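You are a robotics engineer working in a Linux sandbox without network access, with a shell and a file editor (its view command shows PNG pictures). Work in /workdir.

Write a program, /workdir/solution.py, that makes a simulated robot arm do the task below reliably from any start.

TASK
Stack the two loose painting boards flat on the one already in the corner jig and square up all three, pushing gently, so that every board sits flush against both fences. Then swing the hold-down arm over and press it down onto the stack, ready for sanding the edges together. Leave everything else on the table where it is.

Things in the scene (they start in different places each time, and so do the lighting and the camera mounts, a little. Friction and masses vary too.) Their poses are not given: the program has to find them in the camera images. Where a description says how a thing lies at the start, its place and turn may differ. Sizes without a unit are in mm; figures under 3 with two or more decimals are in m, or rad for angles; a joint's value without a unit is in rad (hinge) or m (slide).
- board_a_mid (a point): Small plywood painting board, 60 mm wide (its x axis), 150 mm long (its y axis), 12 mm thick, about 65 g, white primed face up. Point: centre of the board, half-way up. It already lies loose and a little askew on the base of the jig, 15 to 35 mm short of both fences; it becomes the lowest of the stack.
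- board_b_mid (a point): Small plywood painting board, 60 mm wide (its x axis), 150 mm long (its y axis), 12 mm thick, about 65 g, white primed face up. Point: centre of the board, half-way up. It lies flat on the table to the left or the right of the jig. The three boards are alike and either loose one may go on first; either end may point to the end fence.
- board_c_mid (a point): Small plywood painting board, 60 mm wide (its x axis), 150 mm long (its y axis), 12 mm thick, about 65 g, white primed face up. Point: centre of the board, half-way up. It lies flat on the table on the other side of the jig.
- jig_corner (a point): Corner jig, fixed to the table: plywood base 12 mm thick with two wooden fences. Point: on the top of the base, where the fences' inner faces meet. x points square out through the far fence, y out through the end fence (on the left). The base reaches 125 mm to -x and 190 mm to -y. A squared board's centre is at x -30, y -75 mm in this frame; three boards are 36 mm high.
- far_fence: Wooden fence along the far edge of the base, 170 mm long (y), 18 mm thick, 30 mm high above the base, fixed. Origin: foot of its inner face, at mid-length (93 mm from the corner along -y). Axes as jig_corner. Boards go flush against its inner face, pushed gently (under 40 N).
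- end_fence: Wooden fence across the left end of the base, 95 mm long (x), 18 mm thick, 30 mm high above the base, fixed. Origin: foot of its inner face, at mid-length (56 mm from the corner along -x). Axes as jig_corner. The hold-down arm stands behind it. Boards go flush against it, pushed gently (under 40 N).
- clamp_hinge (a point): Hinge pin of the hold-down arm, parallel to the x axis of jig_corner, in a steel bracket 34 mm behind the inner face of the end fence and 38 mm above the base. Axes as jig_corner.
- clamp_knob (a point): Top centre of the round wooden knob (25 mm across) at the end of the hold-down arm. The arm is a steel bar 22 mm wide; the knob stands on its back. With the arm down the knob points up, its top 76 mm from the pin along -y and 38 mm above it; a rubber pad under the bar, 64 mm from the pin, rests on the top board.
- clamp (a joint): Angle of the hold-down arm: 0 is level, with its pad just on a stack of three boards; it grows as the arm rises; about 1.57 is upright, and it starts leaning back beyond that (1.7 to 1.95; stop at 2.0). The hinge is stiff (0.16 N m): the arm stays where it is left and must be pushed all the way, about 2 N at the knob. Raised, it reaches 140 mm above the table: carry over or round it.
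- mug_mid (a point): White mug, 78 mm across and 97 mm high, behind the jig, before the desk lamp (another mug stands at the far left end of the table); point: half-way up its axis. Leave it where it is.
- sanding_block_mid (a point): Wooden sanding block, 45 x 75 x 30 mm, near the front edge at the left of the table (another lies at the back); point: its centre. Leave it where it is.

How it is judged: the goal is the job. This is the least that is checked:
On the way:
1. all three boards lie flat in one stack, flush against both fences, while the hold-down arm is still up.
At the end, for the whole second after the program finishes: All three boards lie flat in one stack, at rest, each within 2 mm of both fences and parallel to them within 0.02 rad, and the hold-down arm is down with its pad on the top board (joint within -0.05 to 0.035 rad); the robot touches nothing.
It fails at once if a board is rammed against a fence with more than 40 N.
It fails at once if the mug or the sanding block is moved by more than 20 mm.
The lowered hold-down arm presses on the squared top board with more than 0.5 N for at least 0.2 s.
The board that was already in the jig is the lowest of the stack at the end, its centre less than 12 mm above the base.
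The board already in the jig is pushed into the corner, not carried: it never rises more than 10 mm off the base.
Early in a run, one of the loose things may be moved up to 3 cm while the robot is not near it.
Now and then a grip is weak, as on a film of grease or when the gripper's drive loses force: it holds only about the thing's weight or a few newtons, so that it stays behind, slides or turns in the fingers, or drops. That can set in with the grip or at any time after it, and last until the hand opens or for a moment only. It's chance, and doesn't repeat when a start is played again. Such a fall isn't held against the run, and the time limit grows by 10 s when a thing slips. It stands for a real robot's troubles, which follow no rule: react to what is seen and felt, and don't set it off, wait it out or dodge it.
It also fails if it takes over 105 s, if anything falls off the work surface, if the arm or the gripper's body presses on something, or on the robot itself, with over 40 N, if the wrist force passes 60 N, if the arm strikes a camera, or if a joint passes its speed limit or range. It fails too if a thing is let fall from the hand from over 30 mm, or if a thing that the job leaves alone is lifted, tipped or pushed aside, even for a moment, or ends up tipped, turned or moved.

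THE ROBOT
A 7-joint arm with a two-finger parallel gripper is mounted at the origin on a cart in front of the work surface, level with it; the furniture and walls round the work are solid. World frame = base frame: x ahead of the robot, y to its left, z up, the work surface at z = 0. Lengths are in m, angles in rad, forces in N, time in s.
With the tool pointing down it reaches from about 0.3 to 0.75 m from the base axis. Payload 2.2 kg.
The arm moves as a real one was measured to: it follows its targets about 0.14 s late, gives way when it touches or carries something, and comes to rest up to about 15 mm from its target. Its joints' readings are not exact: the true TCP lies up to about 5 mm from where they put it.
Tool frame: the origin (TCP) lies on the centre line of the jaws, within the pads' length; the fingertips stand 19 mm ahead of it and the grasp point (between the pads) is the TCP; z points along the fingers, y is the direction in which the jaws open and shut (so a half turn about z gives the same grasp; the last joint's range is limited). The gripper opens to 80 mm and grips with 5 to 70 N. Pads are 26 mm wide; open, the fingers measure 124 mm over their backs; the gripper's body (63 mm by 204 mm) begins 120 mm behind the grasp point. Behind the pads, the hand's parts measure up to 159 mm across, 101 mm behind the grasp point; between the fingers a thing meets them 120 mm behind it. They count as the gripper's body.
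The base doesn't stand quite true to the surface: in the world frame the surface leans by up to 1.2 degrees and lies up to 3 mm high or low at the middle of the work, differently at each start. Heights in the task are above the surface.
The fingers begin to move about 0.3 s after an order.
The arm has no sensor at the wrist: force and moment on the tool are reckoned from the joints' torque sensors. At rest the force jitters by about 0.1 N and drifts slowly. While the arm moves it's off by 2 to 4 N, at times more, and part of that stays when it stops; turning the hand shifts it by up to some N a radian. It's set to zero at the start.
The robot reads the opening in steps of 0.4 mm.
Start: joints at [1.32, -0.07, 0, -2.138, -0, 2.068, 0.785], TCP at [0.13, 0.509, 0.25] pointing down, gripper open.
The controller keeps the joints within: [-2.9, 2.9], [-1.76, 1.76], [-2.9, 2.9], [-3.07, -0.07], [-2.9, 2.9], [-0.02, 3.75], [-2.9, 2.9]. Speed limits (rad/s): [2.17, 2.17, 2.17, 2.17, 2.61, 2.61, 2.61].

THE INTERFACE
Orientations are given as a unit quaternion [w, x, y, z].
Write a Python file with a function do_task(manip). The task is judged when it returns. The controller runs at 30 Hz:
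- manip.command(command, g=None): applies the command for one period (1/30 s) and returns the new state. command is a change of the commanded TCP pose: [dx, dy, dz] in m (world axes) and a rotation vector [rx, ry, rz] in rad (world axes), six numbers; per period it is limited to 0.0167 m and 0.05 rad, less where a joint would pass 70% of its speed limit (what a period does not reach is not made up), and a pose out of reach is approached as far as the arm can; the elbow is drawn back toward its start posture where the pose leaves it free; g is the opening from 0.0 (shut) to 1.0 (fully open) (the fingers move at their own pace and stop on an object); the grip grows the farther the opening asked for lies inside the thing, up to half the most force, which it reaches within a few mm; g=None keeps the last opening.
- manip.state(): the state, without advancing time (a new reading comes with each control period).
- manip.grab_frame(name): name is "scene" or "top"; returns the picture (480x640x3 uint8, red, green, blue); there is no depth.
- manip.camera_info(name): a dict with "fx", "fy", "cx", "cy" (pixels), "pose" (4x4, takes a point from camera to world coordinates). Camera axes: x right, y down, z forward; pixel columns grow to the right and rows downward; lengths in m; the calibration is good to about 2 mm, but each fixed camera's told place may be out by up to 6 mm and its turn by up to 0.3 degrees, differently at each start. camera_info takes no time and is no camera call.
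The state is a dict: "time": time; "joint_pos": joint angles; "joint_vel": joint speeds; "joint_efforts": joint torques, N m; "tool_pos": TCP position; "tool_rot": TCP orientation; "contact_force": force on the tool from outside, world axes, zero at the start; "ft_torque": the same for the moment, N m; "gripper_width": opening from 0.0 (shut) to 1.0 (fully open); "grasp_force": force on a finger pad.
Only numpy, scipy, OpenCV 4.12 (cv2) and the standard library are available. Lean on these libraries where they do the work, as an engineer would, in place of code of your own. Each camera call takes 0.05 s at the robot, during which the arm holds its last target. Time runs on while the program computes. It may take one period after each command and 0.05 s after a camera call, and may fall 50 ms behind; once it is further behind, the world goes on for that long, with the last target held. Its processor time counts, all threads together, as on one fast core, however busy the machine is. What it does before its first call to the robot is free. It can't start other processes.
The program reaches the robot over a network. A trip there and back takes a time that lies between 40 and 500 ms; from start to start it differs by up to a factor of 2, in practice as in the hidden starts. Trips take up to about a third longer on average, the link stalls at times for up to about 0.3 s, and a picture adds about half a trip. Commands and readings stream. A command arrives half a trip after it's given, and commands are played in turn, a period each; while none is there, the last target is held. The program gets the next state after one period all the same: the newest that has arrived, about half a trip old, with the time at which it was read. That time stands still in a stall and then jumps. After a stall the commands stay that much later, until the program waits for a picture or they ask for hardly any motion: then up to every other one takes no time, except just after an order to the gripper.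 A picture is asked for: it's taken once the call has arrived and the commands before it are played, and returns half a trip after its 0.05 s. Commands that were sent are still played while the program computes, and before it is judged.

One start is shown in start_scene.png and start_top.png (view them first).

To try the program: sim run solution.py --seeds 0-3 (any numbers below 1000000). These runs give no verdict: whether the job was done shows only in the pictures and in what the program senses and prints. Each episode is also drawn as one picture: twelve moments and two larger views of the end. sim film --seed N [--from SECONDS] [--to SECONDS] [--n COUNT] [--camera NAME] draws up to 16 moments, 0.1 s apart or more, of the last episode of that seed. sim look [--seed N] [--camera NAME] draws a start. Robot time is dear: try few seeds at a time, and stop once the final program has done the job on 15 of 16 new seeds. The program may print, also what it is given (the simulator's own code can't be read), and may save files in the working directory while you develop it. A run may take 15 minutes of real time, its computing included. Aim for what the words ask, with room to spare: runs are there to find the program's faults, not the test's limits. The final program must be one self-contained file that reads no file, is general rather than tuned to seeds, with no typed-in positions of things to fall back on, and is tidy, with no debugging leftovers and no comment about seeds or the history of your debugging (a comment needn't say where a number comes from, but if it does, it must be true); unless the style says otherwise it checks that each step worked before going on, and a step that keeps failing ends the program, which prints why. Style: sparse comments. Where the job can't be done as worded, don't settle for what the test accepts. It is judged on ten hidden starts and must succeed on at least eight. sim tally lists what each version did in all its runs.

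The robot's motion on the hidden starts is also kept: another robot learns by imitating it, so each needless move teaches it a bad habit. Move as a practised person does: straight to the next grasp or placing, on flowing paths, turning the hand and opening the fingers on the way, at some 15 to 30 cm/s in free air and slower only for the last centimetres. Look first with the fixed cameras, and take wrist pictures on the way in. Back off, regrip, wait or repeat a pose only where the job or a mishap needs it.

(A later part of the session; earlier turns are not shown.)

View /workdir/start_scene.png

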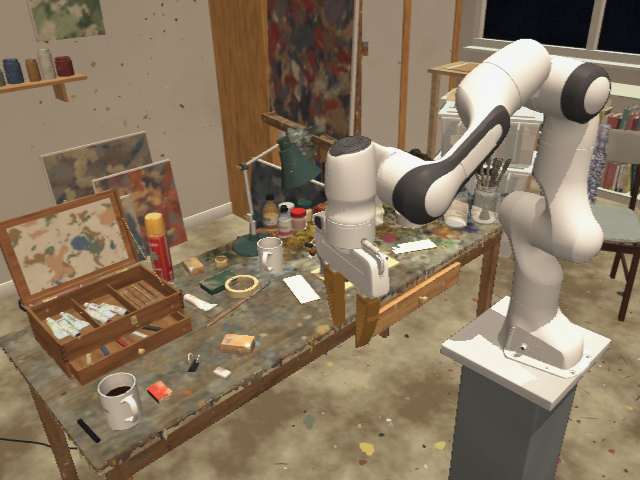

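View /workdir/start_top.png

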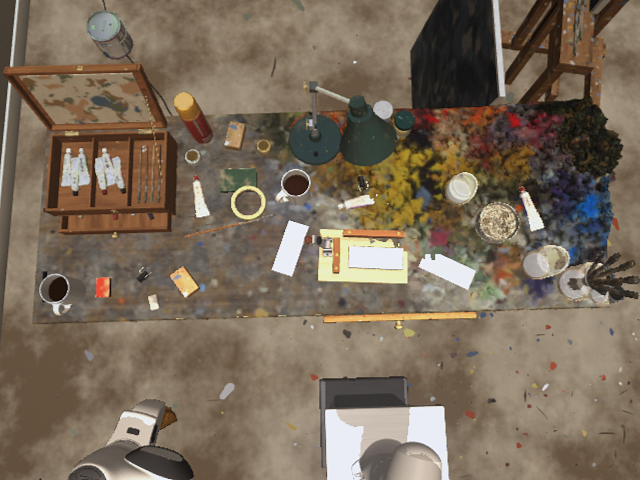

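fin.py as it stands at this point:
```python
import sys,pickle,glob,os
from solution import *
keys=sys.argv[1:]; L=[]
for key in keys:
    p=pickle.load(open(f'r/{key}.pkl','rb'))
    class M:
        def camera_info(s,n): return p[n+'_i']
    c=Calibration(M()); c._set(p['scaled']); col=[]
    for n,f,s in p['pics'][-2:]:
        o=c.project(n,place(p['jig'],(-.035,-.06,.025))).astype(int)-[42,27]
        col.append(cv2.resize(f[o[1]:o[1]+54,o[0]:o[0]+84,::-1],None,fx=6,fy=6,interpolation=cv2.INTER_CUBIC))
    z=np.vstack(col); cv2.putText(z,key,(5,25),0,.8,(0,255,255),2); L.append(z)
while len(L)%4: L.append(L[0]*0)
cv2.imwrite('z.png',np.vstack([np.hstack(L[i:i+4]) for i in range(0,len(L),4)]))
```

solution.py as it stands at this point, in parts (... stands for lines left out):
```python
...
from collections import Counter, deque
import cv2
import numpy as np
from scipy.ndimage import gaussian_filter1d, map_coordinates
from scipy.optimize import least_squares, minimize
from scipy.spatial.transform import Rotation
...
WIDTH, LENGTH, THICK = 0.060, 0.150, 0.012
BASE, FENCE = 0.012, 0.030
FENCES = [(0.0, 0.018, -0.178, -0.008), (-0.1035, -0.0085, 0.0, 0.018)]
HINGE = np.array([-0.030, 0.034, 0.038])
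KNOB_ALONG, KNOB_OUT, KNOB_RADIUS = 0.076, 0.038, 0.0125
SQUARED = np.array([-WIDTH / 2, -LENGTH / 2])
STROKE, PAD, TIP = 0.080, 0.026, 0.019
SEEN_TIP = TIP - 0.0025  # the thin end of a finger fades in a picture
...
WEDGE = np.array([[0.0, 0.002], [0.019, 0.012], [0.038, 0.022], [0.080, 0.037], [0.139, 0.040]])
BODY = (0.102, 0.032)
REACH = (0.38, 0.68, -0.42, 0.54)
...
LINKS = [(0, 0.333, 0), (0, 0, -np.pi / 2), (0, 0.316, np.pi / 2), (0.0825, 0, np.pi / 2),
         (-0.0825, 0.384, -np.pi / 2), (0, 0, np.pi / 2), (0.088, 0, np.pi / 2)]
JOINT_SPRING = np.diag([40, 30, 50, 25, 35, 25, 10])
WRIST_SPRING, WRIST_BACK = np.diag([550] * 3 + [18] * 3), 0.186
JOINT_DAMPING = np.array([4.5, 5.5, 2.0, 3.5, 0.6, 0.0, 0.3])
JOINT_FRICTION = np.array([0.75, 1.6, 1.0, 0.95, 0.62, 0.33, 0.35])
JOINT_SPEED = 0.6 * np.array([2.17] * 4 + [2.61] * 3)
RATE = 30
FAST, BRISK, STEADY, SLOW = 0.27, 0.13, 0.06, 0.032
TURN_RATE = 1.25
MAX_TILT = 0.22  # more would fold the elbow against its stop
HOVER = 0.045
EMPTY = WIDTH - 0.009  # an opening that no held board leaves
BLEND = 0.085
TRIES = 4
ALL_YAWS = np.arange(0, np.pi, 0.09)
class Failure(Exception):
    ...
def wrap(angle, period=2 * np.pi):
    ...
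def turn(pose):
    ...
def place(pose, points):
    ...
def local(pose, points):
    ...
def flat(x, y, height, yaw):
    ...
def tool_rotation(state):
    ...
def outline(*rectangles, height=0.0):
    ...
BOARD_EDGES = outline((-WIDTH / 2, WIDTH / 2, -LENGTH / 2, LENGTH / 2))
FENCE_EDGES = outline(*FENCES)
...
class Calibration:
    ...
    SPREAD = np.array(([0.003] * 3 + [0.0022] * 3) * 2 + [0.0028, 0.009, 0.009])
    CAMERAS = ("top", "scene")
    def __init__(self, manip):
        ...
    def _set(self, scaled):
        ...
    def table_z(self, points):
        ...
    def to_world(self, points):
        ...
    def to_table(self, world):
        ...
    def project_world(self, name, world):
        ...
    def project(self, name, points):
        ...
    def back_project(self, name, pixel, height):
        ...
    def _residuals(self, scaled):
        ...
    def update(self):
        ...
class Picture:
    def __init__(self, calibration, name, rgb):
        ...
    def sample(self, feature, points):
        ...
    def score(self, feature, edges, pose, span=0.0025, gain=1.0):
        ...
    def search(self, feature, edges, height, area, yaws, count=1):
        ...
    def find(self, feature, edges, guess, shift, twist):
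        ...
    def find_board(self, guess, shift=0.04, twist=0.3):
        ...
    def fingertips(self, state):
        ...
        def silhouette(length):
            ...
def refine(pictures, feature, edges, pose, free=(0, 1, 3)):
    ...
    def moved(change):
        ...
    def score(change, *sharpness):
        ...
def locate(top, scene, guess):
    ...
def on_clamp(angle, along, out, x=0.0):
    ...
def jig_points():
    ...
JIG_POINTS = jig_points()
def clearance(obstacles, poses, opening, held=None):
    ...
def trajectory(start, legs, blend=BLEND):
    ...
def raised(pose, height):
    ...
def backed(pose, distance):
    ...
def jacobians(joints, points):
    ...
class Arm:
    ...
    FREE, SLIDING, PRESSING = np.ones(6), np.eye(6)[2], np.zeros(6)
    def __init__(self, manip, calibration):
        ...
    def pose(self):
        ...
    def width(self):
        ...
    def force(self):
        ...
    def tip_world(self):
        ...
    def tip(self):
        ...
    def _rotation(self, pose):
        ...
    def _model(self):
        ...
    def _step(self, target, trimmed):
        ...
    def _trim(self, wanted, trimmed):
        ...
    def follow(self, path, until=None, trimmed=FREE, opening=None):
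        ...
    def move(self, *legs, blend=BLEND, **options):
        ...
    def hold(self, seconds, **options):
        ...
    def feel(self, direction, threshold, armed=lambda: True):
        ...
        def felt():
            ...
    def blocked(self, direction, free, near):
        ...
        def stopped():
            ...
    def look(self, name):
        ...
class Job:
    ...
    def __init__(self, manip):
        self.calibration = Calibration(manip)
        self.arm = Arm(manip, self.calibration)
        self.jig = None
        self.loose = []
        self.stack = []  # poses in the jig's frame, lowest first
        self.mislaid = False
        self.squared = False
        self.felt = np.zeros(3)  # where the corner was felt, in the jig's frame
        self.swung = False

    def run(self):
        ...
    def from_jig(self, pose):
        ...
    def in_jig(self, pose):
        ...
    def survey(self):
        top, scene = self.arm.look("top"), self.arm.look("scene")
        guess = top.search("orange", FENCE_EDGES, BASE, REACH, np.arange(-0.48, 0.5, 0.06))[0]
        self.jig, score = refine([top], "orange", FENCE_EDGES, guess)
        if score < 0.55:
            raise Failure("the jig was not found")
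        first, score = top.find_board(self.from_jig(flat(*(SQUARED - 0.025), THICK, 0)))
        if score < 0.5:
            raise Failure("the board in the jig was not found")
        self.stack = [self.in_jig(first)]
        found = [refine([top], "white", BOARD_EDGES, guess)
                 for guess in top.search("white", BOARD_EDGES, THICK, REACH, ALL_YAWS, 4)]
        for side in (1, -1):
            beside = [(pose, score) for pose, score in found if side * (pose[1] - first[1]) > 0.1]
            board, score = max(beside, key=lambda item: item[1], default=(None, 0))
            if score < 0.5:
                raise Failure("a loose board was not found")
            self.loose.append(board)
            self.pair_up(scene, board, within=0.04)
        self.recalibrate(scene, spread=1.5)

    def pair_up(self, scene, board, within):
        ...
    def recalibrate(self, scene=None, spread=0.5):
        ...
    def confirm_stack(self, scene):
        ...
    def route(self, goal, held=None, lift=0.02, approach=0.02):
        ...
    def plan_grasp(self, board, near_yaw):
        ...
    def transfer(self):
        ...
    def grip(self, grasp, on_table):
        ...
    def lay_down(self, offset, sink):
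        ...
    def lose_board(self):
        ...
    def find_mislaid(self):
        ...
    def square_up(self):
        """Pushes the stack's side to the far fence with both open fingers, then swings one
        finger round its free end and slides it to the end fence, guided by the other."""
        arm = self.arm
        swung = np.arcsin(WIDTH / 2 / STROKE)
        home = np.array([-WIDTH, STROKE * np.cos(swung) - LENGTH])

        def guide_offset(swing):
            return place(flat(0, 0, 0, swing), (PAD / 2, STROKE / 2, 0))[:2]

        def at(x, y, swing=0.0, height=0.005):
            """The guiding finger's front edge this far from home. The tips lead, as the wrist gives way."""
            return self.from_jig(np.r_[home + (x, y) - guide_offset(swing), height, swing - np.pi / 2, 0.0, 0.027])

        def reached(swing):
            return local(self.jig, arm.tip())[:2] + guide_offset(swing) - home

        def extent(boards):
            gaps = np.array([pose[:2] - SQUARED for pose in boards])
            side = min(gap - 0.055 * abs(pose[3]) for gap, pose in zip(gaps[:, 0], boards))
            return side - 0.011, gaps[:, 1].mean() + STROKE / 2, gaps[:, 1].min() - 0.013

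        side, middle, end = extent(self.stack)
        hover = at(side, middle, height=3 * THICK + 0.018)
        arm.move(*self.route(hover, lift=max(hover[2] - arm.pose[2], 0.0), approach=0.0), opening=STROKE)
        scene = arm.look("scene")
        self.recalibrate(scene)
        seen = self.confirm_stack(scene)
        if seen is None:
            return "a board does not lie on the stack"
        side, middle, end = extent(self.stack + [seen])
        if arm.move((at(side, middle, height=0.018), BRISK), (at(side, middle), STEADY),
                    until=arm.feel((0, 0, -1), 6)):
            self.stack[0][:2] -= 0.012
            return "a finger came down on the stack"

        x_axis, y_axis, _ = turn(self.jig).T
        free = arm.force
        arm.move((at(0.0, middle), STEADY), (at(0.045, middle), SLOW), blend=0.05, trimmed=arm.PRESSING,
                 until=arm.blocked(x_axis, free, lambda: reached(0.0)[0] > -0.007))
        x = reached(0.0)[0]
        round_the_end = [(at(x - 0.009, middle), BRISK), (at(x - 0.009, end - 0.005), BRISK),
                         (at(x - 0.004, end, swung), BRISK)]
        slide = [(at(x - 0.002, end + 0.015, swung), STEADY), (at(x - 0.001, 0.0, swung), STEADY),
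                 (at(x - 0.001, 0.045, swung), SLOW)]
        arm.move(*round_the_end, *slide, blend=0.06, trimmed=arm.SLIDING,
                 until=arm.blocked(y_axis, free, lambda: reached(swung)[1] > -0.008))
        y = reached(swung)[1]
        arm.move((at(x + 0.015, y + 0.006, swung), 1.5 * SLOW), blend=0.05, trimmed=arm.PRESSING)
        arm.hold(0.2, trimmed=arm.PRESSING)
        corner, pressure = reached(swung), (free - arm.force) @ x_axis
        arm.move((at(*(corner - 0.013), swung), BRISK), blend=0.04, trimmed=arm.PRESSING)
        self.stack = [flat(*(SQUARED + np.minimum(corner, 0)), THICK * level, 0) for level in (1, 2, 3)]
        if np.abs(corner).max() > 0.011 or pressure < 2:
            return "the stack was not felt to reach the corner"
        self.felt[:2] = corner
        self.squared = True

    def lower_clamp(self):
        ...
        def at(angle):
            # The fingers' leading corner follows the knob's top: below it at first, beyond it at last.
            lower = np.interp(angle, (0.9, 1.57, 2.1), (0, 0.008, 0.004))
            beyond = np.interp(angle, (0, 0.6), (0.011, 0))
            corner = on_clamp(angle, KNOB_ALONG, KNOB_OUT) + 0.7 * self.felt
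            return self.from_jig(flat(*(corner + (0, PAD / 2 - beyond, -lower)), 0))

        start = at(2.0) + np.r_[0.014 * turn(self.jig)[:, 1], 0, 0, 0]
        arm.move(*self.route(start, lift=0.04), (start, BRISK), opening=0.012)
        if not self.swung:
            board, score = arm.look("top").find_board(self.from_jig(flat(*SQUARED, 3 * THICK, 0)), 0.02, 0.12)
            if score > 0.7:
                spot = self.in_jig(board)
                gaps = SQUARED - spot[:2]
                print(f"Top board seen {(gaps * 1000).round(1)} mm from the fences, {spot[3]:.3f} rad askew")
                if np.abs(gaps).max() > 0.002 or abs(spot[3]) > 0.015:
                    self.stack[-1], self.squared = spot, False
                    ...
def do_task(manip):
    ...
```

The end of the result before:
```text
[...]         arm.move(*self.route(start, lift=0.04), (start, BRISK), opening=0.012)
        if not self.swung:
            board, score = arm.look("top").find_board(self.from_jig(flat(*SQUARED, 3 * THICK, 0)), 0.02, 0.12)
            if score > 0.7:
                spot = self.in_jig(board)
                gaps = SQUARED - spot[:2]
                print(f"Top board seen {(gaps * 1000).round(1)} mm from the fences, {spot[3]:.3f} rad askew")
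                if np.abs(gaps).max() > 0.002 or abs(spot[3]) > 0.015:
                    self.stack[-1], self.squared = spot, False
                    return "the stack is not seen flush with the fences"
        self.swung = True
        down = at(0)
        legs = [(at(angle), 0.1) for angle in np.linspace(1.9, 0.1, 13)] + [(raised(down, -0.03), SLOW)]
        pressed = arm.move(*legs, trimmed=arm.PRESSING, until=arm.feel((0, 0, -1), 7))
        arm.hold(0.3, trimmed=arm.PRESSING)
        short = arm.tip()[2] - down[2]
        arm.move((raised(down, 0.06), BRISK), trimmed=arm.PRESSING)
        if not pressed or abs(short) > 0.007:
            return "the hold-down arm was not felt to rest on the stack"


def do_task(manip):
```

```bash
cd /workdir && md5sum solution.py && sim run solution.py --seeds 100-103
```

```text
23195fed21959e7392df0ff934043f01  solution.py
seed 100: ran (36.36 s, 0.09 s of it while the program computed)
  peaks (forces smoothed over 0.04 s; joint_speed as a share of its limit): {'wrist_N': 8.78, 'joint_speed': 0.52}
  printed:
    the board slipped out of the fingers
    Top board seen [-0.1  0.8] mm from the fences, 0.015 rad askew
    Done: the stack is squared and held down
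seed 101: ran (31.96 s, 0.1 s of it while the program computed)
  peaks (forces smoothed over 0.04 s; joint_speed as a share of its limit): {'wrist_N': 13.2, 'joint_speed': 0.47}
  printed:
    Top board seen [ 1.  -0.2] mm from the fences, -0.002 rad askew
    Done: the stack is squared and held down
seed 102: ran (33.2 s, 0.12 s of it while the program computed)
  peaks (forces smoothed over 0.04 s; joint_speed as a share of its limit): {'wrist_N': 12.85, 'joint_speed': 0.6}
  printed:
    Top board seen [0.2 0.9] mm from the fences, -0.001 rad askew
    Done: the stack is squared and held down
seed 103: ran (32.81 s, 0.07 s of it while the program computed)
  peaks (forces smoothed over 0.04 s; joint_speed as a share of its limit): {'wrist_N': 12.98, 'joint_speed': 0.48}
  printed:
    Top board seen [ 0.9 -0.5] mm from the fences, -0.001 rad askew
    Done: the stack is squared and held down
seed 100 drawn, picture: /workdir/pics/film_50_100.png
seed 101 drawn, picture: /workdir/pics/film_50_101.png
seed 102 drawn, picture: /workdir/pics/film_50_102.png
seed 103 drawn, picture: /workdir/pics/film_50_103.png
4 run
```

View /workdir/pics/film_50_100.png

```bash
cd /workdir && sim film --help; python3 -c "
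import cv2;print(cv2.imread('pics/film_50_100.png').shape)"
```

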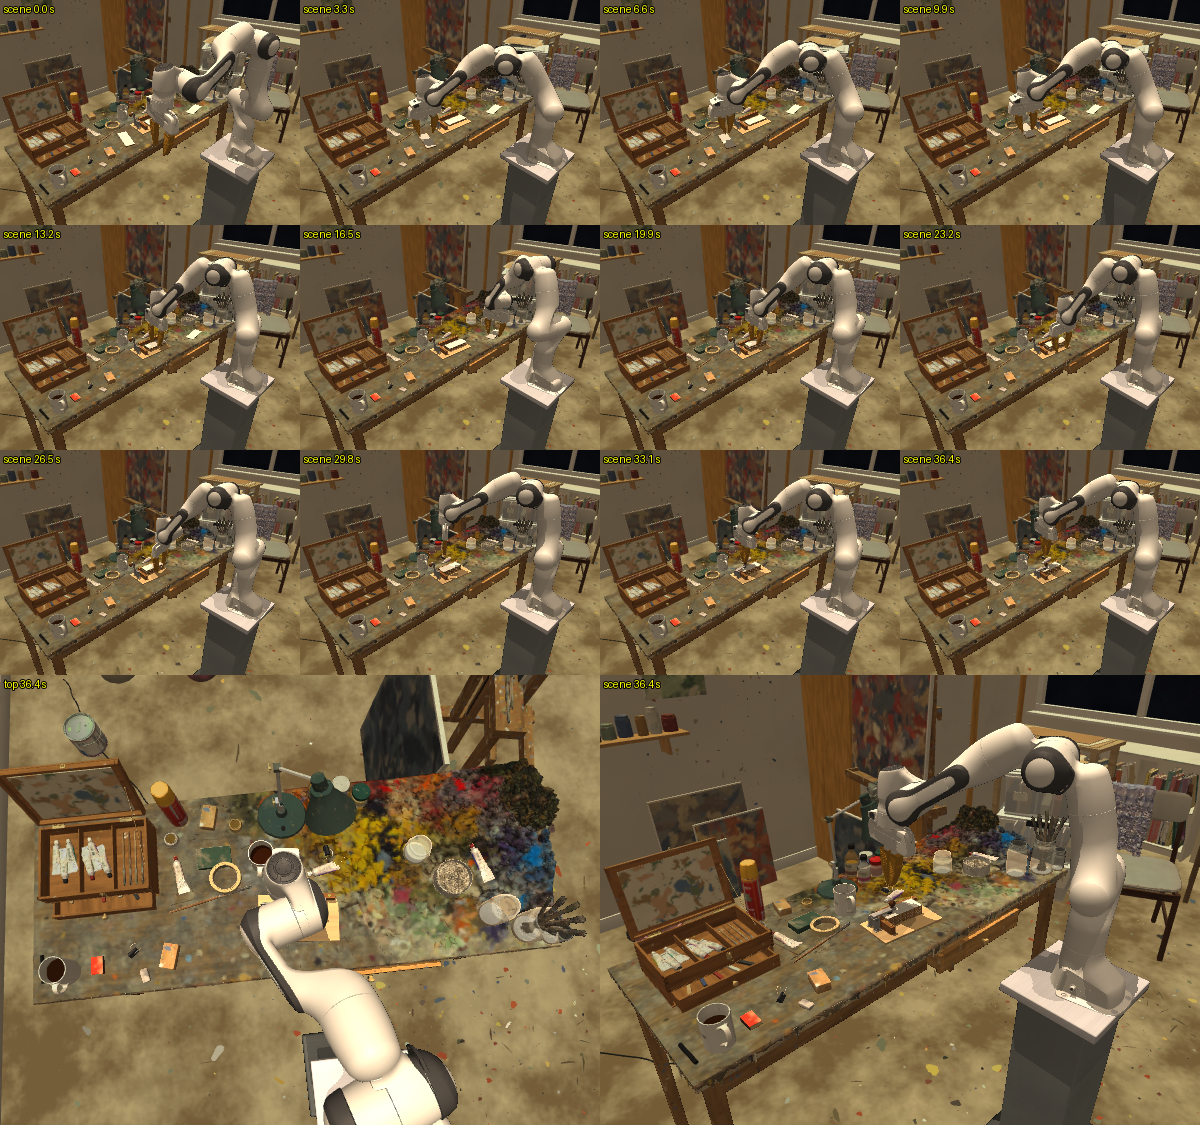

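```text
usage: sim film [-h] [--seed SEED] [--from START] [--to STOP] [--n N]
                [--camera CAMERA]

options:
  -h, --help       show this help message and exit
  --seed SEED
  --from START
  --to STOP
  --n N
  --camera CAMERA
(1125, 1200, 3)
```

```bash
cd /workdir && cat > ends.py <<'E'
import sys,glob,cv2,numpy as np
L=[]
for s in sys.argv[1:]:
    f=sorted(glob.glob(f'pics/film_*_{s}.png'),key=lambda x:int(x.split('_')[1]))[-1]
    im=cv2.imread(f)[675:,600:]
    c=cv2.resize(im[185:290,240:390],None,fx=4.5,fy=4.5,interpolation=cv2.INTER_CUBIC); cv2.putText(c,s,(5,25),0,.8,(0,255,255),2); L.append(c)
while len(L)%2: L.append(L[0]*0)
cv2.imwrite('e.png',np.vstack([np.hstack(L[i:i+2]) for i in range(0,len(L),2)]))
E
python3 ends.py 100 101 102 103; cat solution_debug_v11.py wrap.txt > dev.py; sim run dev.py --seeds 100 | tee out.txt; python3 fin.py $(grep ' key ' out.txt | awk '{print $3}')
```

View /workdir/e.png

```text
seed 100: ran (35.09 s, 0.09 s of it while the program computed)
  peaks (forces smoothed over 0.04 s; joint_speed as a share of its limit): {'wrist_N': 10.83, 'joint_speed': 0.52}
  printed:
    0.4 found [0.545 0.376 0.012 1.26  0.    0.   ] 0.992647 [0.99]
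    0.4 found [ 0.488 -0.232  0.012  0.194  0.     0.   ] 0.97838223 [0.98]
    3.2 hover [-0.0179  0.0087  0.      0.006   0.      0.    ] 0.8758379
    4.5 touch True [-0.0015  0.0024  0.0028]
    5.1 first [-0.0515 -0.1058  0.012  -0.0153  0.      0.    ] [-0.0517 -0.1059  0.012  -0.0156  0.      0.    ] 0.9855037
    5.3 grip 0.0571 34.998897314071655 [ 0.0015 -0.0013  0.0018]
    8.3 down [ 0.0007 -0.0071  0.0002] 0.0571 35.0539331138134
    8.7 next [-0.0008  0.0005  0.     -0.0036  0.      0.    ] 0.955614
    8.8 laid [ 0.0009 -0.0047  0.0002] [ 0.2 -1.  -0.1] 0.0 0.0021
    11.2 hover [ 0.0003  0.0012  0.     -0.0009  0.      0.    ] 0.7601009
    11.2 stack [-0.053  -0.1059  0.024  -0.0156  0.      0.    ] [-0.0529 -0.1109  0.024  -0.0123  0.      0.    ] 0.98692036
    12.3 touch True [-0.0004  0.0014  0.0021]
    13.2 grip 0.0571 35.003038197755814 [0.0009 0.0001 0.0018]
    15.5 down [0.0017 0.0001 0.    ] 0.0571 34.9574388563633
    16.1 laid [ 0.0021 -0.0005 -0.0001] [0.3 0.9 2.5] 0.0 0.0021
    18.3 stack [-0.053  -0.1059  0.036  -0.0156  0.      0.    ] [-0.0537 -0.1035  0.036  -0.0181  0.      0.    ] 0.7743301
    19.2 start [-0.036   0.0091] 0.0085 [0. 0. 0.] [ 0.24 -1.48  0.83]
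    20.6 x [0.003  0.0111] 0.0051 [ 6.7 -0.2 -4.1] [-0.24 -0.65 -0.29]
    23.0 y [-0.0016 -0.    ] 0.004 [ 0.4  6.8 -2. ] [ 0.53 -0.92 -0.81]
    23.9 both [ 0.0037 -0.0005] 0.0037 [ 5.5  3.2 -1. ] [-0.09  0.13 -0.66]
    26.8 check 0.99836916 [-0.     -0.0008] 0.013360562534424414
    30.0 clamp True [ 0.0012  0.0029 -0.0036] [-2.09468441 -0.45283811 11.23475782]
    31.0 END [2, 4, 2]
    33.7 FINAL 0 0.95 [ 0.  -0.8] 0.0137
    33.7 key 0.3512
seed 100 drawn, picture: /workdir/pics/film_51_100.png
1 run
```

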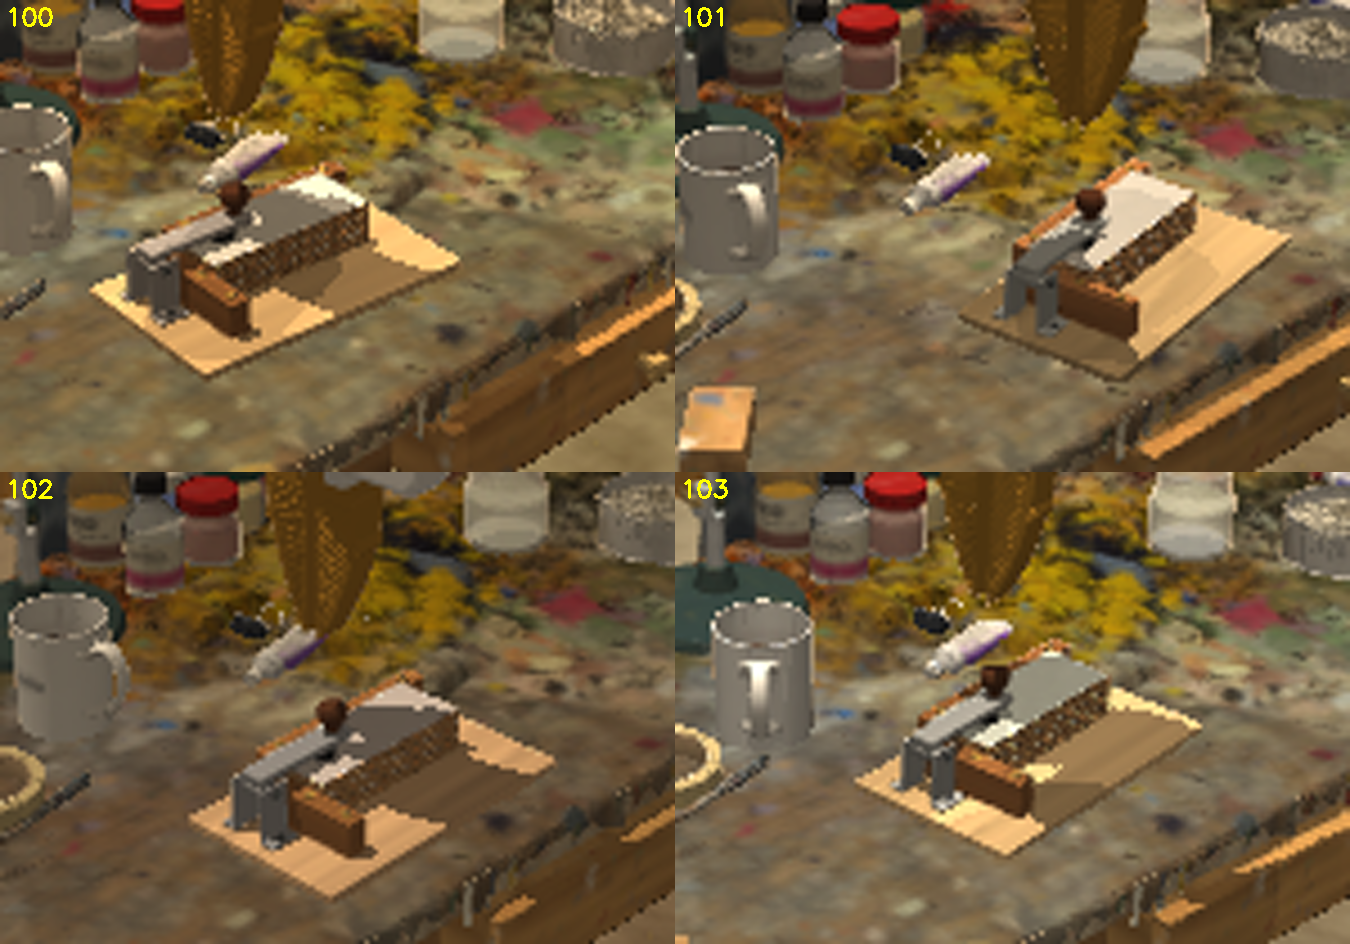

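```bash
cd /workdir && python3 - <<'E'
import pickle,cv2
from solution import *
p=pickle.load(open('r/0.3512.pkl','rb'))
class M:
    def camera_info(s,n): return p[n+'_i']
c=Calibration(M()); c._set(p['scaled'])
tops=[x for x in p['pics'] if x[0]=='top']; scs=[x for x in p['pics'] if x[0]=='scene']
jig=p['jig']; print(jig)
t0=Picture(c,'top',tops[0][1]); t1=Picture(c,'top',tops[-1][1]); s1=Picture(c,'scene',scs[-1][1])
for d in np.arange(-.01,.031,.005):
    j=jig.copy(); j[3]+=d
    j,sc=refine([t0],'orange',FENCE_EDGES,j,free=(0,1)); print(round(d,3),round(sc,3),round(t0.score('orange',FENCE_EDGES,j,.0015,.5),4))
b,sc=s1.find_board(np.r_[place(jig,(*SQUARED,.036)),jig[3:]],.01,.06); print('scene',b[3]-jig[3],sc)
u,v=c.project('top',place(jig,(-.04,-.07,.02))).round().astype(int)
L=[]
for x in (tops[0],tops[-1]):
    im=cv2.resize(x[1][v-40:v+40,u-55:u+55,::-1],None,fx=8,fy=8,interpolation=cv2.INTER_NEAREST)
    for q in c.project('top',place(jig,FENCE_EDGES[0])): cv2.circle(im,tuple(((q-(u-55,v-40)+.5)*8).astype(int).tolist()),1,(255,0,0),-1)
    L.append(im)
cv2.imwrite('z.png',np.vstack(L))
E
```

View /workdir/z.png

```text
[ 0.62356047  0.21095431  0.012      -0.09678168  0.          0.        ]
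-0.01 0.567 0.3031
-0.005 0.578 0.3079
0.0 0.583 0.309
0.005 0.585 0.3068
0.01 0.583 0.3026
0.015 0.576 0.2955
0.02 0.569 0.2853
0.025 0.562 0.2724
0.03 0.547 0.2587
scene 0.006858672886320999 0.90610534
```

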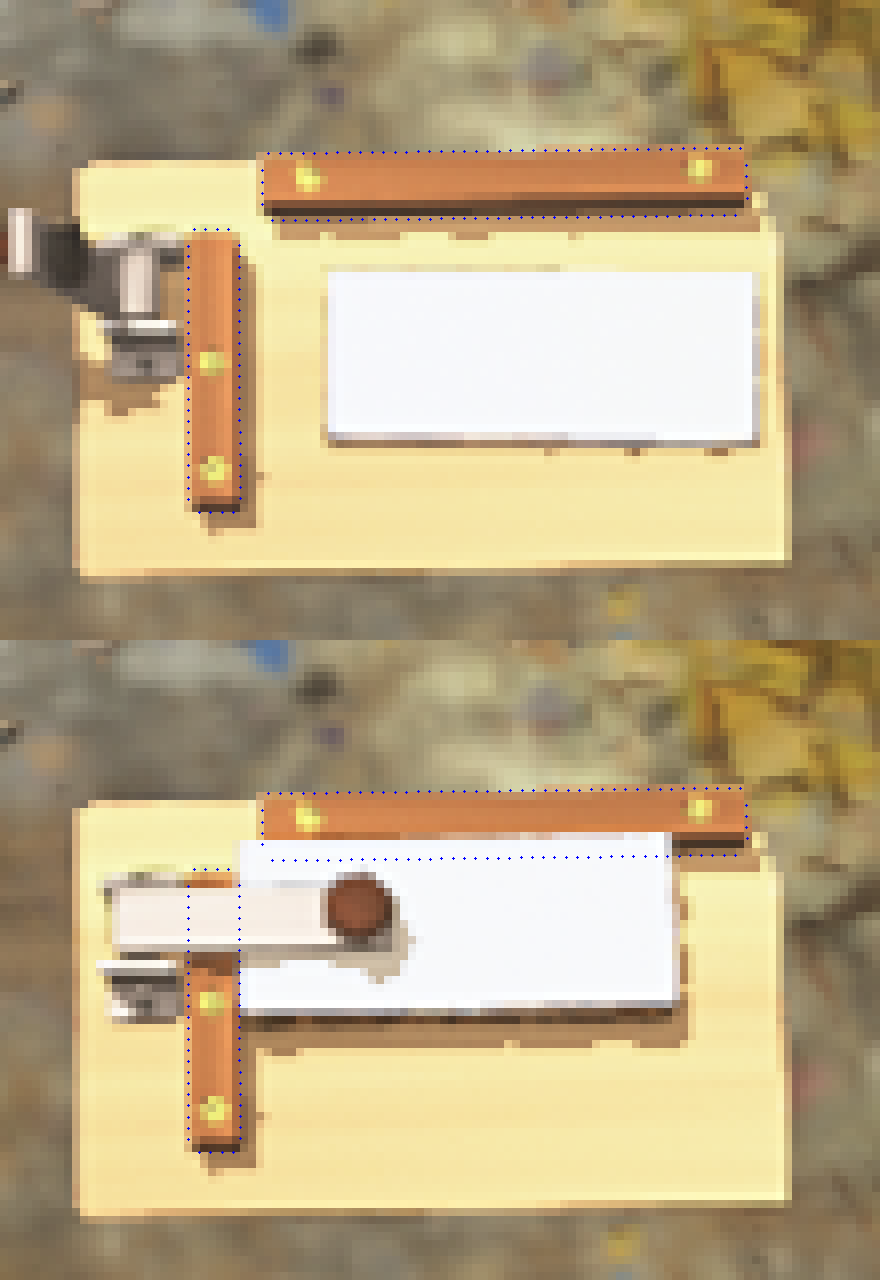

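```bash
cd /workdir && cat > jigeval.py <<'E'
import pickle,cv2,glob
from solution import *
np.set_printoptions(precision=1,suppress=True,linewidth=200)
BE=outline((-0.125,0.022,-0.190,0.062))
keep=BE[1][:,0]<=0
BE2=BE[0][keep],BE[1][keep]
R=[]
for f in sorted(glob.glob('r/*.pkl')):
    p=pickle.load(open(f,'rb'))
    class M:
        def camera_info(s,n): return p[n+'_i']
    c=Calibration(M()); c._set(p['scaled'])
    tops=[x for x in p['pics'] if x[0]=='top']
    t0=Picture(c,'top',tops[0][1]); t1=Picture(c,'top',tops[-1][1])
    g=t0.search("orange", FENCE_EDGES, BASE, REACH, np.arange(-0.48, 0.5, 0.06),3)
    rs=[refine([t0],'orange',FENCE_EDGES,x) for x in g]
    jig,sc=rs[0]
    b,sb=t1.find_board(np.r_[place(jig,(*SQUARED,.036)),jig[3:]],.01,.06)
    out=[b[3]-jig[3]]; ss=[]
    for k in (0.5,1.0):
      t0.light=t0.log[...,1]/k
      for E in (BE,BE2):
        j,s=refine([t0],'light',E,jig); out.append(b[3]-j[3]); ss.append(s)
    print(f,'%.2f'%sc,['%.2f'%r[1] for r in rs[1:]],'%.2f'%sb,np.array(out)*1e3,'%.2f'%ss[1],local(jig,j[:3])[:2]*1e3,local(jig,b[:3])[:2]*1e3-SQUARED*1e3,local(j,b[:3])[:2]*1e3-SQUARED*1e3); R.append(out)
print(np.mean(R,0)*1e3,np.std(R,0)*1e3)
E
python3 jigeval.py; ls
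```

```text
r/0.3295.pkl 0.91 ['0.37', '0.37'] 0.94 [ 5.  10.1 10.4 10.7 10.6] 0.64 [-0.4 -4. ] [-1.4 -0.5] [-0.6  3.3]
r/0.3337.pkl 0.80 ['0.32', '0.31'] 0.95 [1.7 0.4 4.7 0.9 3.3] 0.68 [ 0.1 -3.2] [-1.1 -0.6] [-1.1  2.5]
r/0.3405.pkl 0.82 ['0.33', '0.37'] 0.95 [3.4 3.6 4.1 3.3 3.8] 0.72 [-0.3 -2.8] [-0.8 -0.5] [-0.4  2.2]
r/0.3441.pkl 0.93 ['0.38', '0.37'] 0.94 [-0.6 -5.7  0.4 -5.6 -2.5] 0.65 [-0.3 -3.9] [-0.8 -0.5] [-0.7  3.5]
r/0.3482.pkl 0.62 ['0.21', '0.23'] 0.94 [0.1 0.8 2.  0.  1.5] 0.67 [-0.3 -2.7] [-0.7 -0.1] [-0.4  2.5]
r/0.3507.pkl 0.78 ['0.35', '0.30'] 0.95 [ 4.5  4.7 10.6  5.2  9.6] 0.58 [ 0.7 -3.3] [-0.4  0.5] [-0.8  3.6]
r/0.3512.pkl 0.58 ['0.21', '0.13'] 0.95 [14.4 13.8  8.2 13.6 17.2] 0.61 [ 1.3 -2.7] [ 0.2 -0.8] [-0.9  1.8]
r/0.3522.pkl 0.88 ['0.43', '0.33'] 0.95 [3.5 5.8 4.2 6.7 5. ] 0.63 [-0.7 -1.5] [-1.   0.7] [-0.2  2.2]
r/0.3553.pkl 0.85 ['0.42', '0.25'] 0.95 [-3.9  1.3  4.3  1.   3.4] 0.59 [ 0.4 -3.2] [-1.  -0.7] [-0.9  2.3]
r/0.3601.pkl 0.90 ['0.90', '0.31'] 0.93 [ 1.6 -1.1 -0.5 -1.  -0.1] 0.69 [-0.9 -2. ] [-0.4 -0.1] [0.3 1.9]
r/0.3661.pkl 0.82 ['0.35', '0.34'] 0.95 [-4.5 -5.1 -4.9 -5.4 -4.9] 0.65 [-0.8 -1.8] [-0.9 -0.7] [-0.1  1.1]
r/0.3715.pkl 0.72 ['0.32', '0.24'] 0.95 [-4.1 -3.  -2.1 -3.2 -1.4] 0.64 [-0.1 -2.9] [-0.6 -0.5] [-0.4  2.4]
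r/0.3755.pkl 0.83 ['0.32', '0.37'] 0.95 [1.5 4.8 5.9 4.3 6.7] 0.59 [ 0.7 -3.5] [-0.2 -0.7] [-0.5  2.6]
r/0.3835.pkl 0.77 ['0.33', '0.20'] 0.95 [ 1.5 -0.6  0.7 -0.6  0.5] 0.69 [-0.5 -2.8] [-0.2 -0.4] [0.2 2.4]
r/0.3854.pkl 0.92 ['0.21', '0.32'] 0.95 [-4.2 -2.7  0.4 -2.8  0.3] 0.66 [ 0.  -2.7] [-0.3  0.3] [-0.   2.9]
r/0.3896.pkl 0.90 ['0.37', '0.37'] 0.94 [1.7 1.6 3.4 1.2 4. ] 0.78 [-0.6 -3.2] [-0.2 -0.7] [0.5 2.5]
r/0.3915.pkl 0.88 ['0.35', '0.33'] 0.94 [-5.6 -2.3 -0.2 -2.1 -0.1] 0.76 [-0.5 -3.9] [-0.2 -1.1] [0.7 2.6]
[0.9 1.5 3.  1.5 3.4] [4.7 5.  4.1 5.1 5.2]
a.py
d
dev.py
e.png
ends.py
fin.py
go.sh
ident.py
ident2.py
ident3.py
ident4.py
ident5.py
jigeval.py
jl.py
knob.py
lk
out.txt
p2.pkl
pics
probe.py
probe2.py
prof.py
r
show.py
solution.py
solution_debug_v10.py
solution_debug_v11.py
start_scene.png
start_top.png
v.py
wrap.txt
wrap_drop.txt
z.png
z2.png
z3.png
```

```bash
cd /workdir && ls lk | head -8; ls lk | wc -l; ls d | head; cat a.py | head -40; sim look --seed 200 --camera top; python3 -c "
import cv2,glob
f=sorted(glob.glob('lk/*'))[0];print(f,cv2.imread(f).shape)"
```

```text
14.png
15.png
16.png
17.png
18.png
19.png
20.png
21.png
30
p0.pkl
p1.pkl
p10.pkl
p11.pkl
p2.pkl
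p3.pkl
p4.pkl
p5.pkl
p6.pkl
p7.pkl
from solution import *
import pickle,glob
np.set_printoptions(precision=4,suppress=True,linewidth=200)
class M:
    def __init__(s,p): s.p=p
    def camera_info(s,n): return s.p[n+'_i']
for key in ('0.3854','0.3441','0.3715','0.3553','0.3405'):
    p=pickle.load(open(f'r/{key}.pkl','rb')); c=Calibration(M(p)); c._set(p['scaled'])
    j,s=refine([Picture(c,'top',p['pics'][0][1])],'orange',FENCE_EDGES,p['jig'])
    for i in (-3,-2):
        b,s=Picture(c,'top',p['pics'][i][1]).find_board(np.r_[place(p['jig'],(*SQUARED,.036)),p['jig'][3:]],.01,0.06)
        print(key,(local(j,b[:3])[:2]-SQUARED)*1e3,round(b[3]-j[3],4),s)
picture: /workdir/pics/look_32.png
lk/14.png (480, 640, 3)
```

```bash
cd /workdir && for s in $(seq 200 239); do f=$(sim look --seed $s --camera top | awk '{print $2}'); cp $f lk/$s.png; done; cat > survey_eval.py <<'E'
import pickle,cv2,glob
from solution import *
np.set_printoptions(precision=3,suppress=True,linewidth=200)
infos=[pickle.load(open(f,'rb')) for f in sorted(glob.glob('r/*.pkl'))]
class M:
    def __init__(s,p): s.p=p
    def camera_info(s,n): return s.p[n+'_i']
P=np.array([p['top_i']['pose'][:3,3] for p in infos]); p=infos[np.linalg.norm(P-P.mean(0),axis=1).argmin()]
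c=Calibration(M(p))
for f in sorted(glob.glob('lk/*.png'),key=lambda x:int(x[3:-4])):
    top=Picture(c,'top',cv2.imread(f)[...,::-1])
    g=top.search("orange", FENCE_EDGES, BASE, REACH, np.arange(-0.48, 0.5, 0.06))[0]
    jig,s=refine([top],'orange',FENCE_EDGES,g)
    first,s1=top.find_board(np.r_[place(jig,(*(SQUARED-.025),THICK)),jig[3:]])
    found=[refine([top],'white',BOARD_EDGES,g) for g in top.search('white',BOARD_EDGES,THICK,REACH,ALL_YAWS,4)]
    o=[sorted([round(float(s),2) for q,s in found if sd*(q[1]-first[1])>.1])[::-1] for sd in (1,-1)]
    print(f,'%.2f %.2f'%(s,s1),jig[[0,1,3]],o,'<<<' if s<.65 or s1<.7 or min(x[0] if x else 0 for x in o)<.7 else '')
E
python3 survey_eval.py
```

```text
lk/14.png 0.85 0.99 [0.59  0.114 0.153] [[1.0], [0.94]] 
lk/15.png 0.80 0.97 [ 0.626  0.178 -0.167] [[0.93], [0.94, 0.48]] 
lk/16.png 0.87 0.96 [ 0.606  0.14  -0.048] [[0.96], [0.9]] 
lk/17.png 0.73 1.00 [ 0.567  0.126 -0.023] [[0.99], [0.98]] 
lk/18.png 0.83 0.99 [ 0.607  0.112 -0.223] [[1.0], [0.98, 0.69]] 
lk/19.png 0.90 0.98 [ 0.592  0.207 -0.15 ] [[0.94], [0.97]] 
lk/20.png 0.88 0.99 [ 0.572  0.185 -0.071] [[0.99], [0.71]] 
lk/21.png 0.88 0.97 [0.53  0.255 0.075] [[0.95, 0.47], [0.66]] <<<
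lk/22.png 0.92 0.90 [ 0.598  0.146 -0.163] [[0.99], [0.91]] 
lk/23.png 0.83 0.99 [ 0.575  0.171 -0.177] [[0.99], [0.93]] 
lk/24.png 0.62 0.97 [ 0.583  0.077 -0.094] [[0.99], [0.96]] <<<
lk/25.png 0.69 0.99 [ 0.614  0.132 -0.069] [[0.99], [0.83, 0.54]] 
lk/26.png 0.78 0.98 [ 0.612  0.129 -0.097] [[0.94], [0.7]] 
lk/27.png 0.86 0.99 [ 0.58   0.224 -0.085] [[0.91, 0.6], [0.87]] 
lk/28.png 0.83 0.98 [0.557 0.083 0.103] [[0.99], [0.96]] 
lk/29.png 0.92 0.99 [ 0.577  0.179 -0.089] [[0.96], [0.92]] 
lk/30.png 0.82 0.99 [0.587 0.208 0.007] [[0.93], [0.88]] 
lk/31.png 0.82 0.99 [0.609 0.119 0.073] [[0.97], [0.8]] 
lk/32.png 0.87 0.99 [ 0.617  0.153 -0.057] [[0.99, 0.52], [0.95]] 
lk/33.png 0.90 0.93 [ 0.571  0.164 -0.082] [[0.99, 0.53], [0.97]] 
lk/34.png 0.71 0.98 [0.611 0.223 0.074] [[0.98, 0.6], [0.98]] 
lk/35.png 0.82 0.99 [ 0.567  0.144 -0.072] [[0.99], [0.75]] 
lk/36.png 0.76 0.99 [ 0.589  0.208 -0.081] [[0.99], [0.82]] 
lk/37.png 0.86 0.98 [ 0.601  0.107 -0.052] [[0.99], [0.95]] 
lk/38.png 0.90 0.97 [ 0.527  0.171 -0.042] [[0.99], [0.98, 0.49]] 
lk/39.png 0.91 0.98 [ 0.597  0.127 -0.06 ] [[0.99], [0.95]] 
lk/40.png 0.82 0.99 [0.584 0.198 0.05 ] [[0.97], [0.92, 0.47]] 
lk/41.png 0.81 0.99 [0.587 0.172 0.117] [[1.0], [0.98]] 
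lk/42.png 0.73 0.98 [0.576 0.21  0.006] [[0.99, 0.5], [0.8]] 
lk/43.png 0.93 0.99 [ 0.622  0.125 -0.151] [[0.99], [0.83]] 
lk/200.png 0.96 0.94 [ 0.596  0.126 -0.146] [[0.99], [0.94]] 
lk/201.png 0.93 0.96 [0.573 0.16  0.087] [[0.99], [0.94, 0.5]] 
lk/202.png 0.85 1.00 [ 0.631  0.191 -0.129] [[0.99], [0.99, 0.49]] 
lk/203.png 0.86 1.00 [ 0.61   0.155 -0.108] [[0.99], [0.94]] 
lk/204.png 0.93 0.97 [0.602 0.113 0.005] [[0.95], [0.97]] 
lk/205.png 0.85 0.99 [ 0.608  0.103 -0.104] [[0.99], [0.91]] 
lk/206.png 0.77 0.98 [0.566 0.207 0.118] [[0.99], [0.98, 0.52]] 
lk/207.png 0.82 1.00 [ 0.597  0.095 -0.115] [[0.99], [0.95, 0.54]] 
lk/208.png 0.88 1.00 [0.586 0.235 0.135] [[0.91], [0.98, 0.57]] 
lk/209.png 0.71 0.99 [ 0.563  0.083 -0.057] [[1.0], [0.98, 0.46]] 
lk/210.png 0.91 0.98 [0.585 0.28  0.067] [[0.93, 0.52], [0.96]] 
lk/211.png 0.82 1.00 [0.615 0.178 0.062] [[1.0], [0.97]] 
lk/212.png 0.77 0.96 [0.57  0.111 0.116] [[0.99], [0.98, 0.98]] 
lk/213.png 0.86 1.00 [0.553 0.132 0.153] [[0.99], [0.97]] 
lk/214.png 0.88 0.94 [0.566 0.104 0.197] [[0.99], [0.97]] 
lk/215.png 0.68 1.00 [0.639 0.179 0.135] [[1.0], [0.99]] 
lk/216.png 0.84 0.99 [0.57  0.101 0.026] [[0.99], [0.99]] 
lk/217.png 0.85 0.99 [0.608 0.268 0.074] [[1.0, 0.52], [0.96]] 
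lk/218.png 0.84 0.99 [0.548 0.165 0.074] [[0.99], [0.98]] 
lk/219.png 0.70 0.99 [0.559 0.192 0.204] [[0.99], [0.94]] 
lk/220.png 0.69 1.00 [0.552 0.129 0.1  ] [[1.0], [0.99]] 
lk/221.png 0.80 0.98 [0.558 0.121 0.147] [[0.98], [0.92]] 
lk/222.png 0.78 0.99 [0.612 0.141 0.046] [[1.0], [0.98]] 
lk/223.png 0.86 0.99 [ 0.603  0.159 -0.142] [[0.99], [0.73, 0.37]] 
lk/224.png 0.76 1.00 [ 0.617  0.135 -0.224] [[1.0], [0.99]] 
lk/225.png 0.92 0.99 [ 0.599  0.207 -0.123] [[0.95], [0.97]] 
lk/226.png 0.93 0.99 [0.594 0.141 0.079] [[0.98, 0.55], [0.79]] 
lk/227.png 0.70 0.99 [0.557 0.238 0.049] [[1.0, 0.5], [0.98]] 
lk/228.png 0.68 1.00 [0.58  0.104 0.104] [[1.0], [0.99, 0.48]] 
lk/229.png 0.89 0.98 [ 0.617  0.156 -0.033] [[0.99], [0.96]] 
lk/230.png 0.91 1.00 [ 0.632  0.168 -0.149] [[1.0], [0.95]] 
lk/231.png 0.86 0.99 [0.579 0.129 0.158] [[0.99], [0.88]] 
lk/232.png 0.93 0.96 [ 0.551  0.102 -0.101] [[0.98], [0.96]] 
lk/233.png 0.80 1.00 [0.609 0.182 0.115] [[0.99], [0.76]] 
lk/234.png 0.88 0.99 [ 0.593  0.157 -0.044] [[0.96, 0.52], [0.9]] 
lk/235.png 0.87 0.98 [0.553 0.13  0.122] [[0.99], [0.95]] 
lk/236.png 0.88 0.99 [ 0.603  0.091 -0.101] [[0.99, 0.42], [0.96]] 
lk/237.png 0.76 0.99 [0.561 0.123 0.128] [[1.0], [0.85]] 
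lk/238.png 0.77 0.99 [0.58  0.16  0.066] [[0.99], [0.87, 0.49]] 
lk/239.png 0.90 0.99 [ 0.536  0.078 -0.062] [[0.99], [0.97]]
```

```bash
cd /workdir && python3 - <<'E'
s=open('solution.py').read()
def rep(a,b):
    global s
    assert s.count(a)==1,(s.count(a),a)
    s=s.replace(a,b)
rep('if score < 0.55:','if score < 0.45:')
rep('''        self.squared = False
        self.felt''','''        self.squared = False
        self.pushes = 0
        self.felt''')
rep('''        self.squared = True
''','''        self.squared = True
        self.pushes += 1
''')
rep('''                if np.abs(gaps).max() > 0.002 or abs(spot[3]) > 0.015:
''','''                # A pixel spans over 2 mm, so a stack twice felt to be home gets the benefit of the doubt.
                if max(*np.abs(gaps) / 0.002, abs(spot[3]) / 0.017) > (1.0 if self.pushes == 1 else 1.6):
''')
open('solution.py','w').write(s)
E
md5sum solution.py; sim run solution.py --seeds 104-107 | grep -v drawn; python3 ends.py 104 105 106 107
```

View /workdir/e.png

```text
ec83c338a368d46bd9d41bef07137504  solution.py
seed 104: ran (31.91 s, 0.08 s of it while the program computed)
  peaks (forces smoothed over 0.04 s; joint_speed as a share of its limit): {'wrist_N': 9.73, 'joint_speed': 0.64}
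  printed:
    Top board seen [0.1 0.6] mm from the fences, 0.001 rad askew
    Done: the stack is squared and held down
seed 105: ran (33.16 s, 0.08 s of it while the program computed)
  peaks (forces smoothed over 0.04 s; joint_speed as a share of its limit): {'wrist_N': 15.79, 'joint_speed': 0.5}
  printed:
    Top board seen [ 0.4 -1. ] mm from the fences, 0.000 rad askew
    Done: the stack is squared and held down
seed 106: ran (31.02 s, 1.62 s of it while the program computed)
  peaks (forces smoothed over 0.04 s; joint_speed as a share of its limit): {'wrist_N': 13.12, 'joint_speed': 0.55}
  printed:
    the board was not gripped
    the board was not gripped
    a board cannot be found
    a board cannot be found
    a board cannot be found
    a board cannot be found
    Stopped: a board cannot be found, 4 times
seed 107: ran (32.17 s, 0.11 s of it while the program computed)
  peaks (forces smoothed over 0.04 s; joint_speed as a share of its limit): {'wrist_N': 13.06, 'joint_speed': 0.48}
  printed:
    Top board seen [ 0.9 -0.4] mm from the fences, -0.001 rad askew
    Done: the stack is squared and held down
4 run
```

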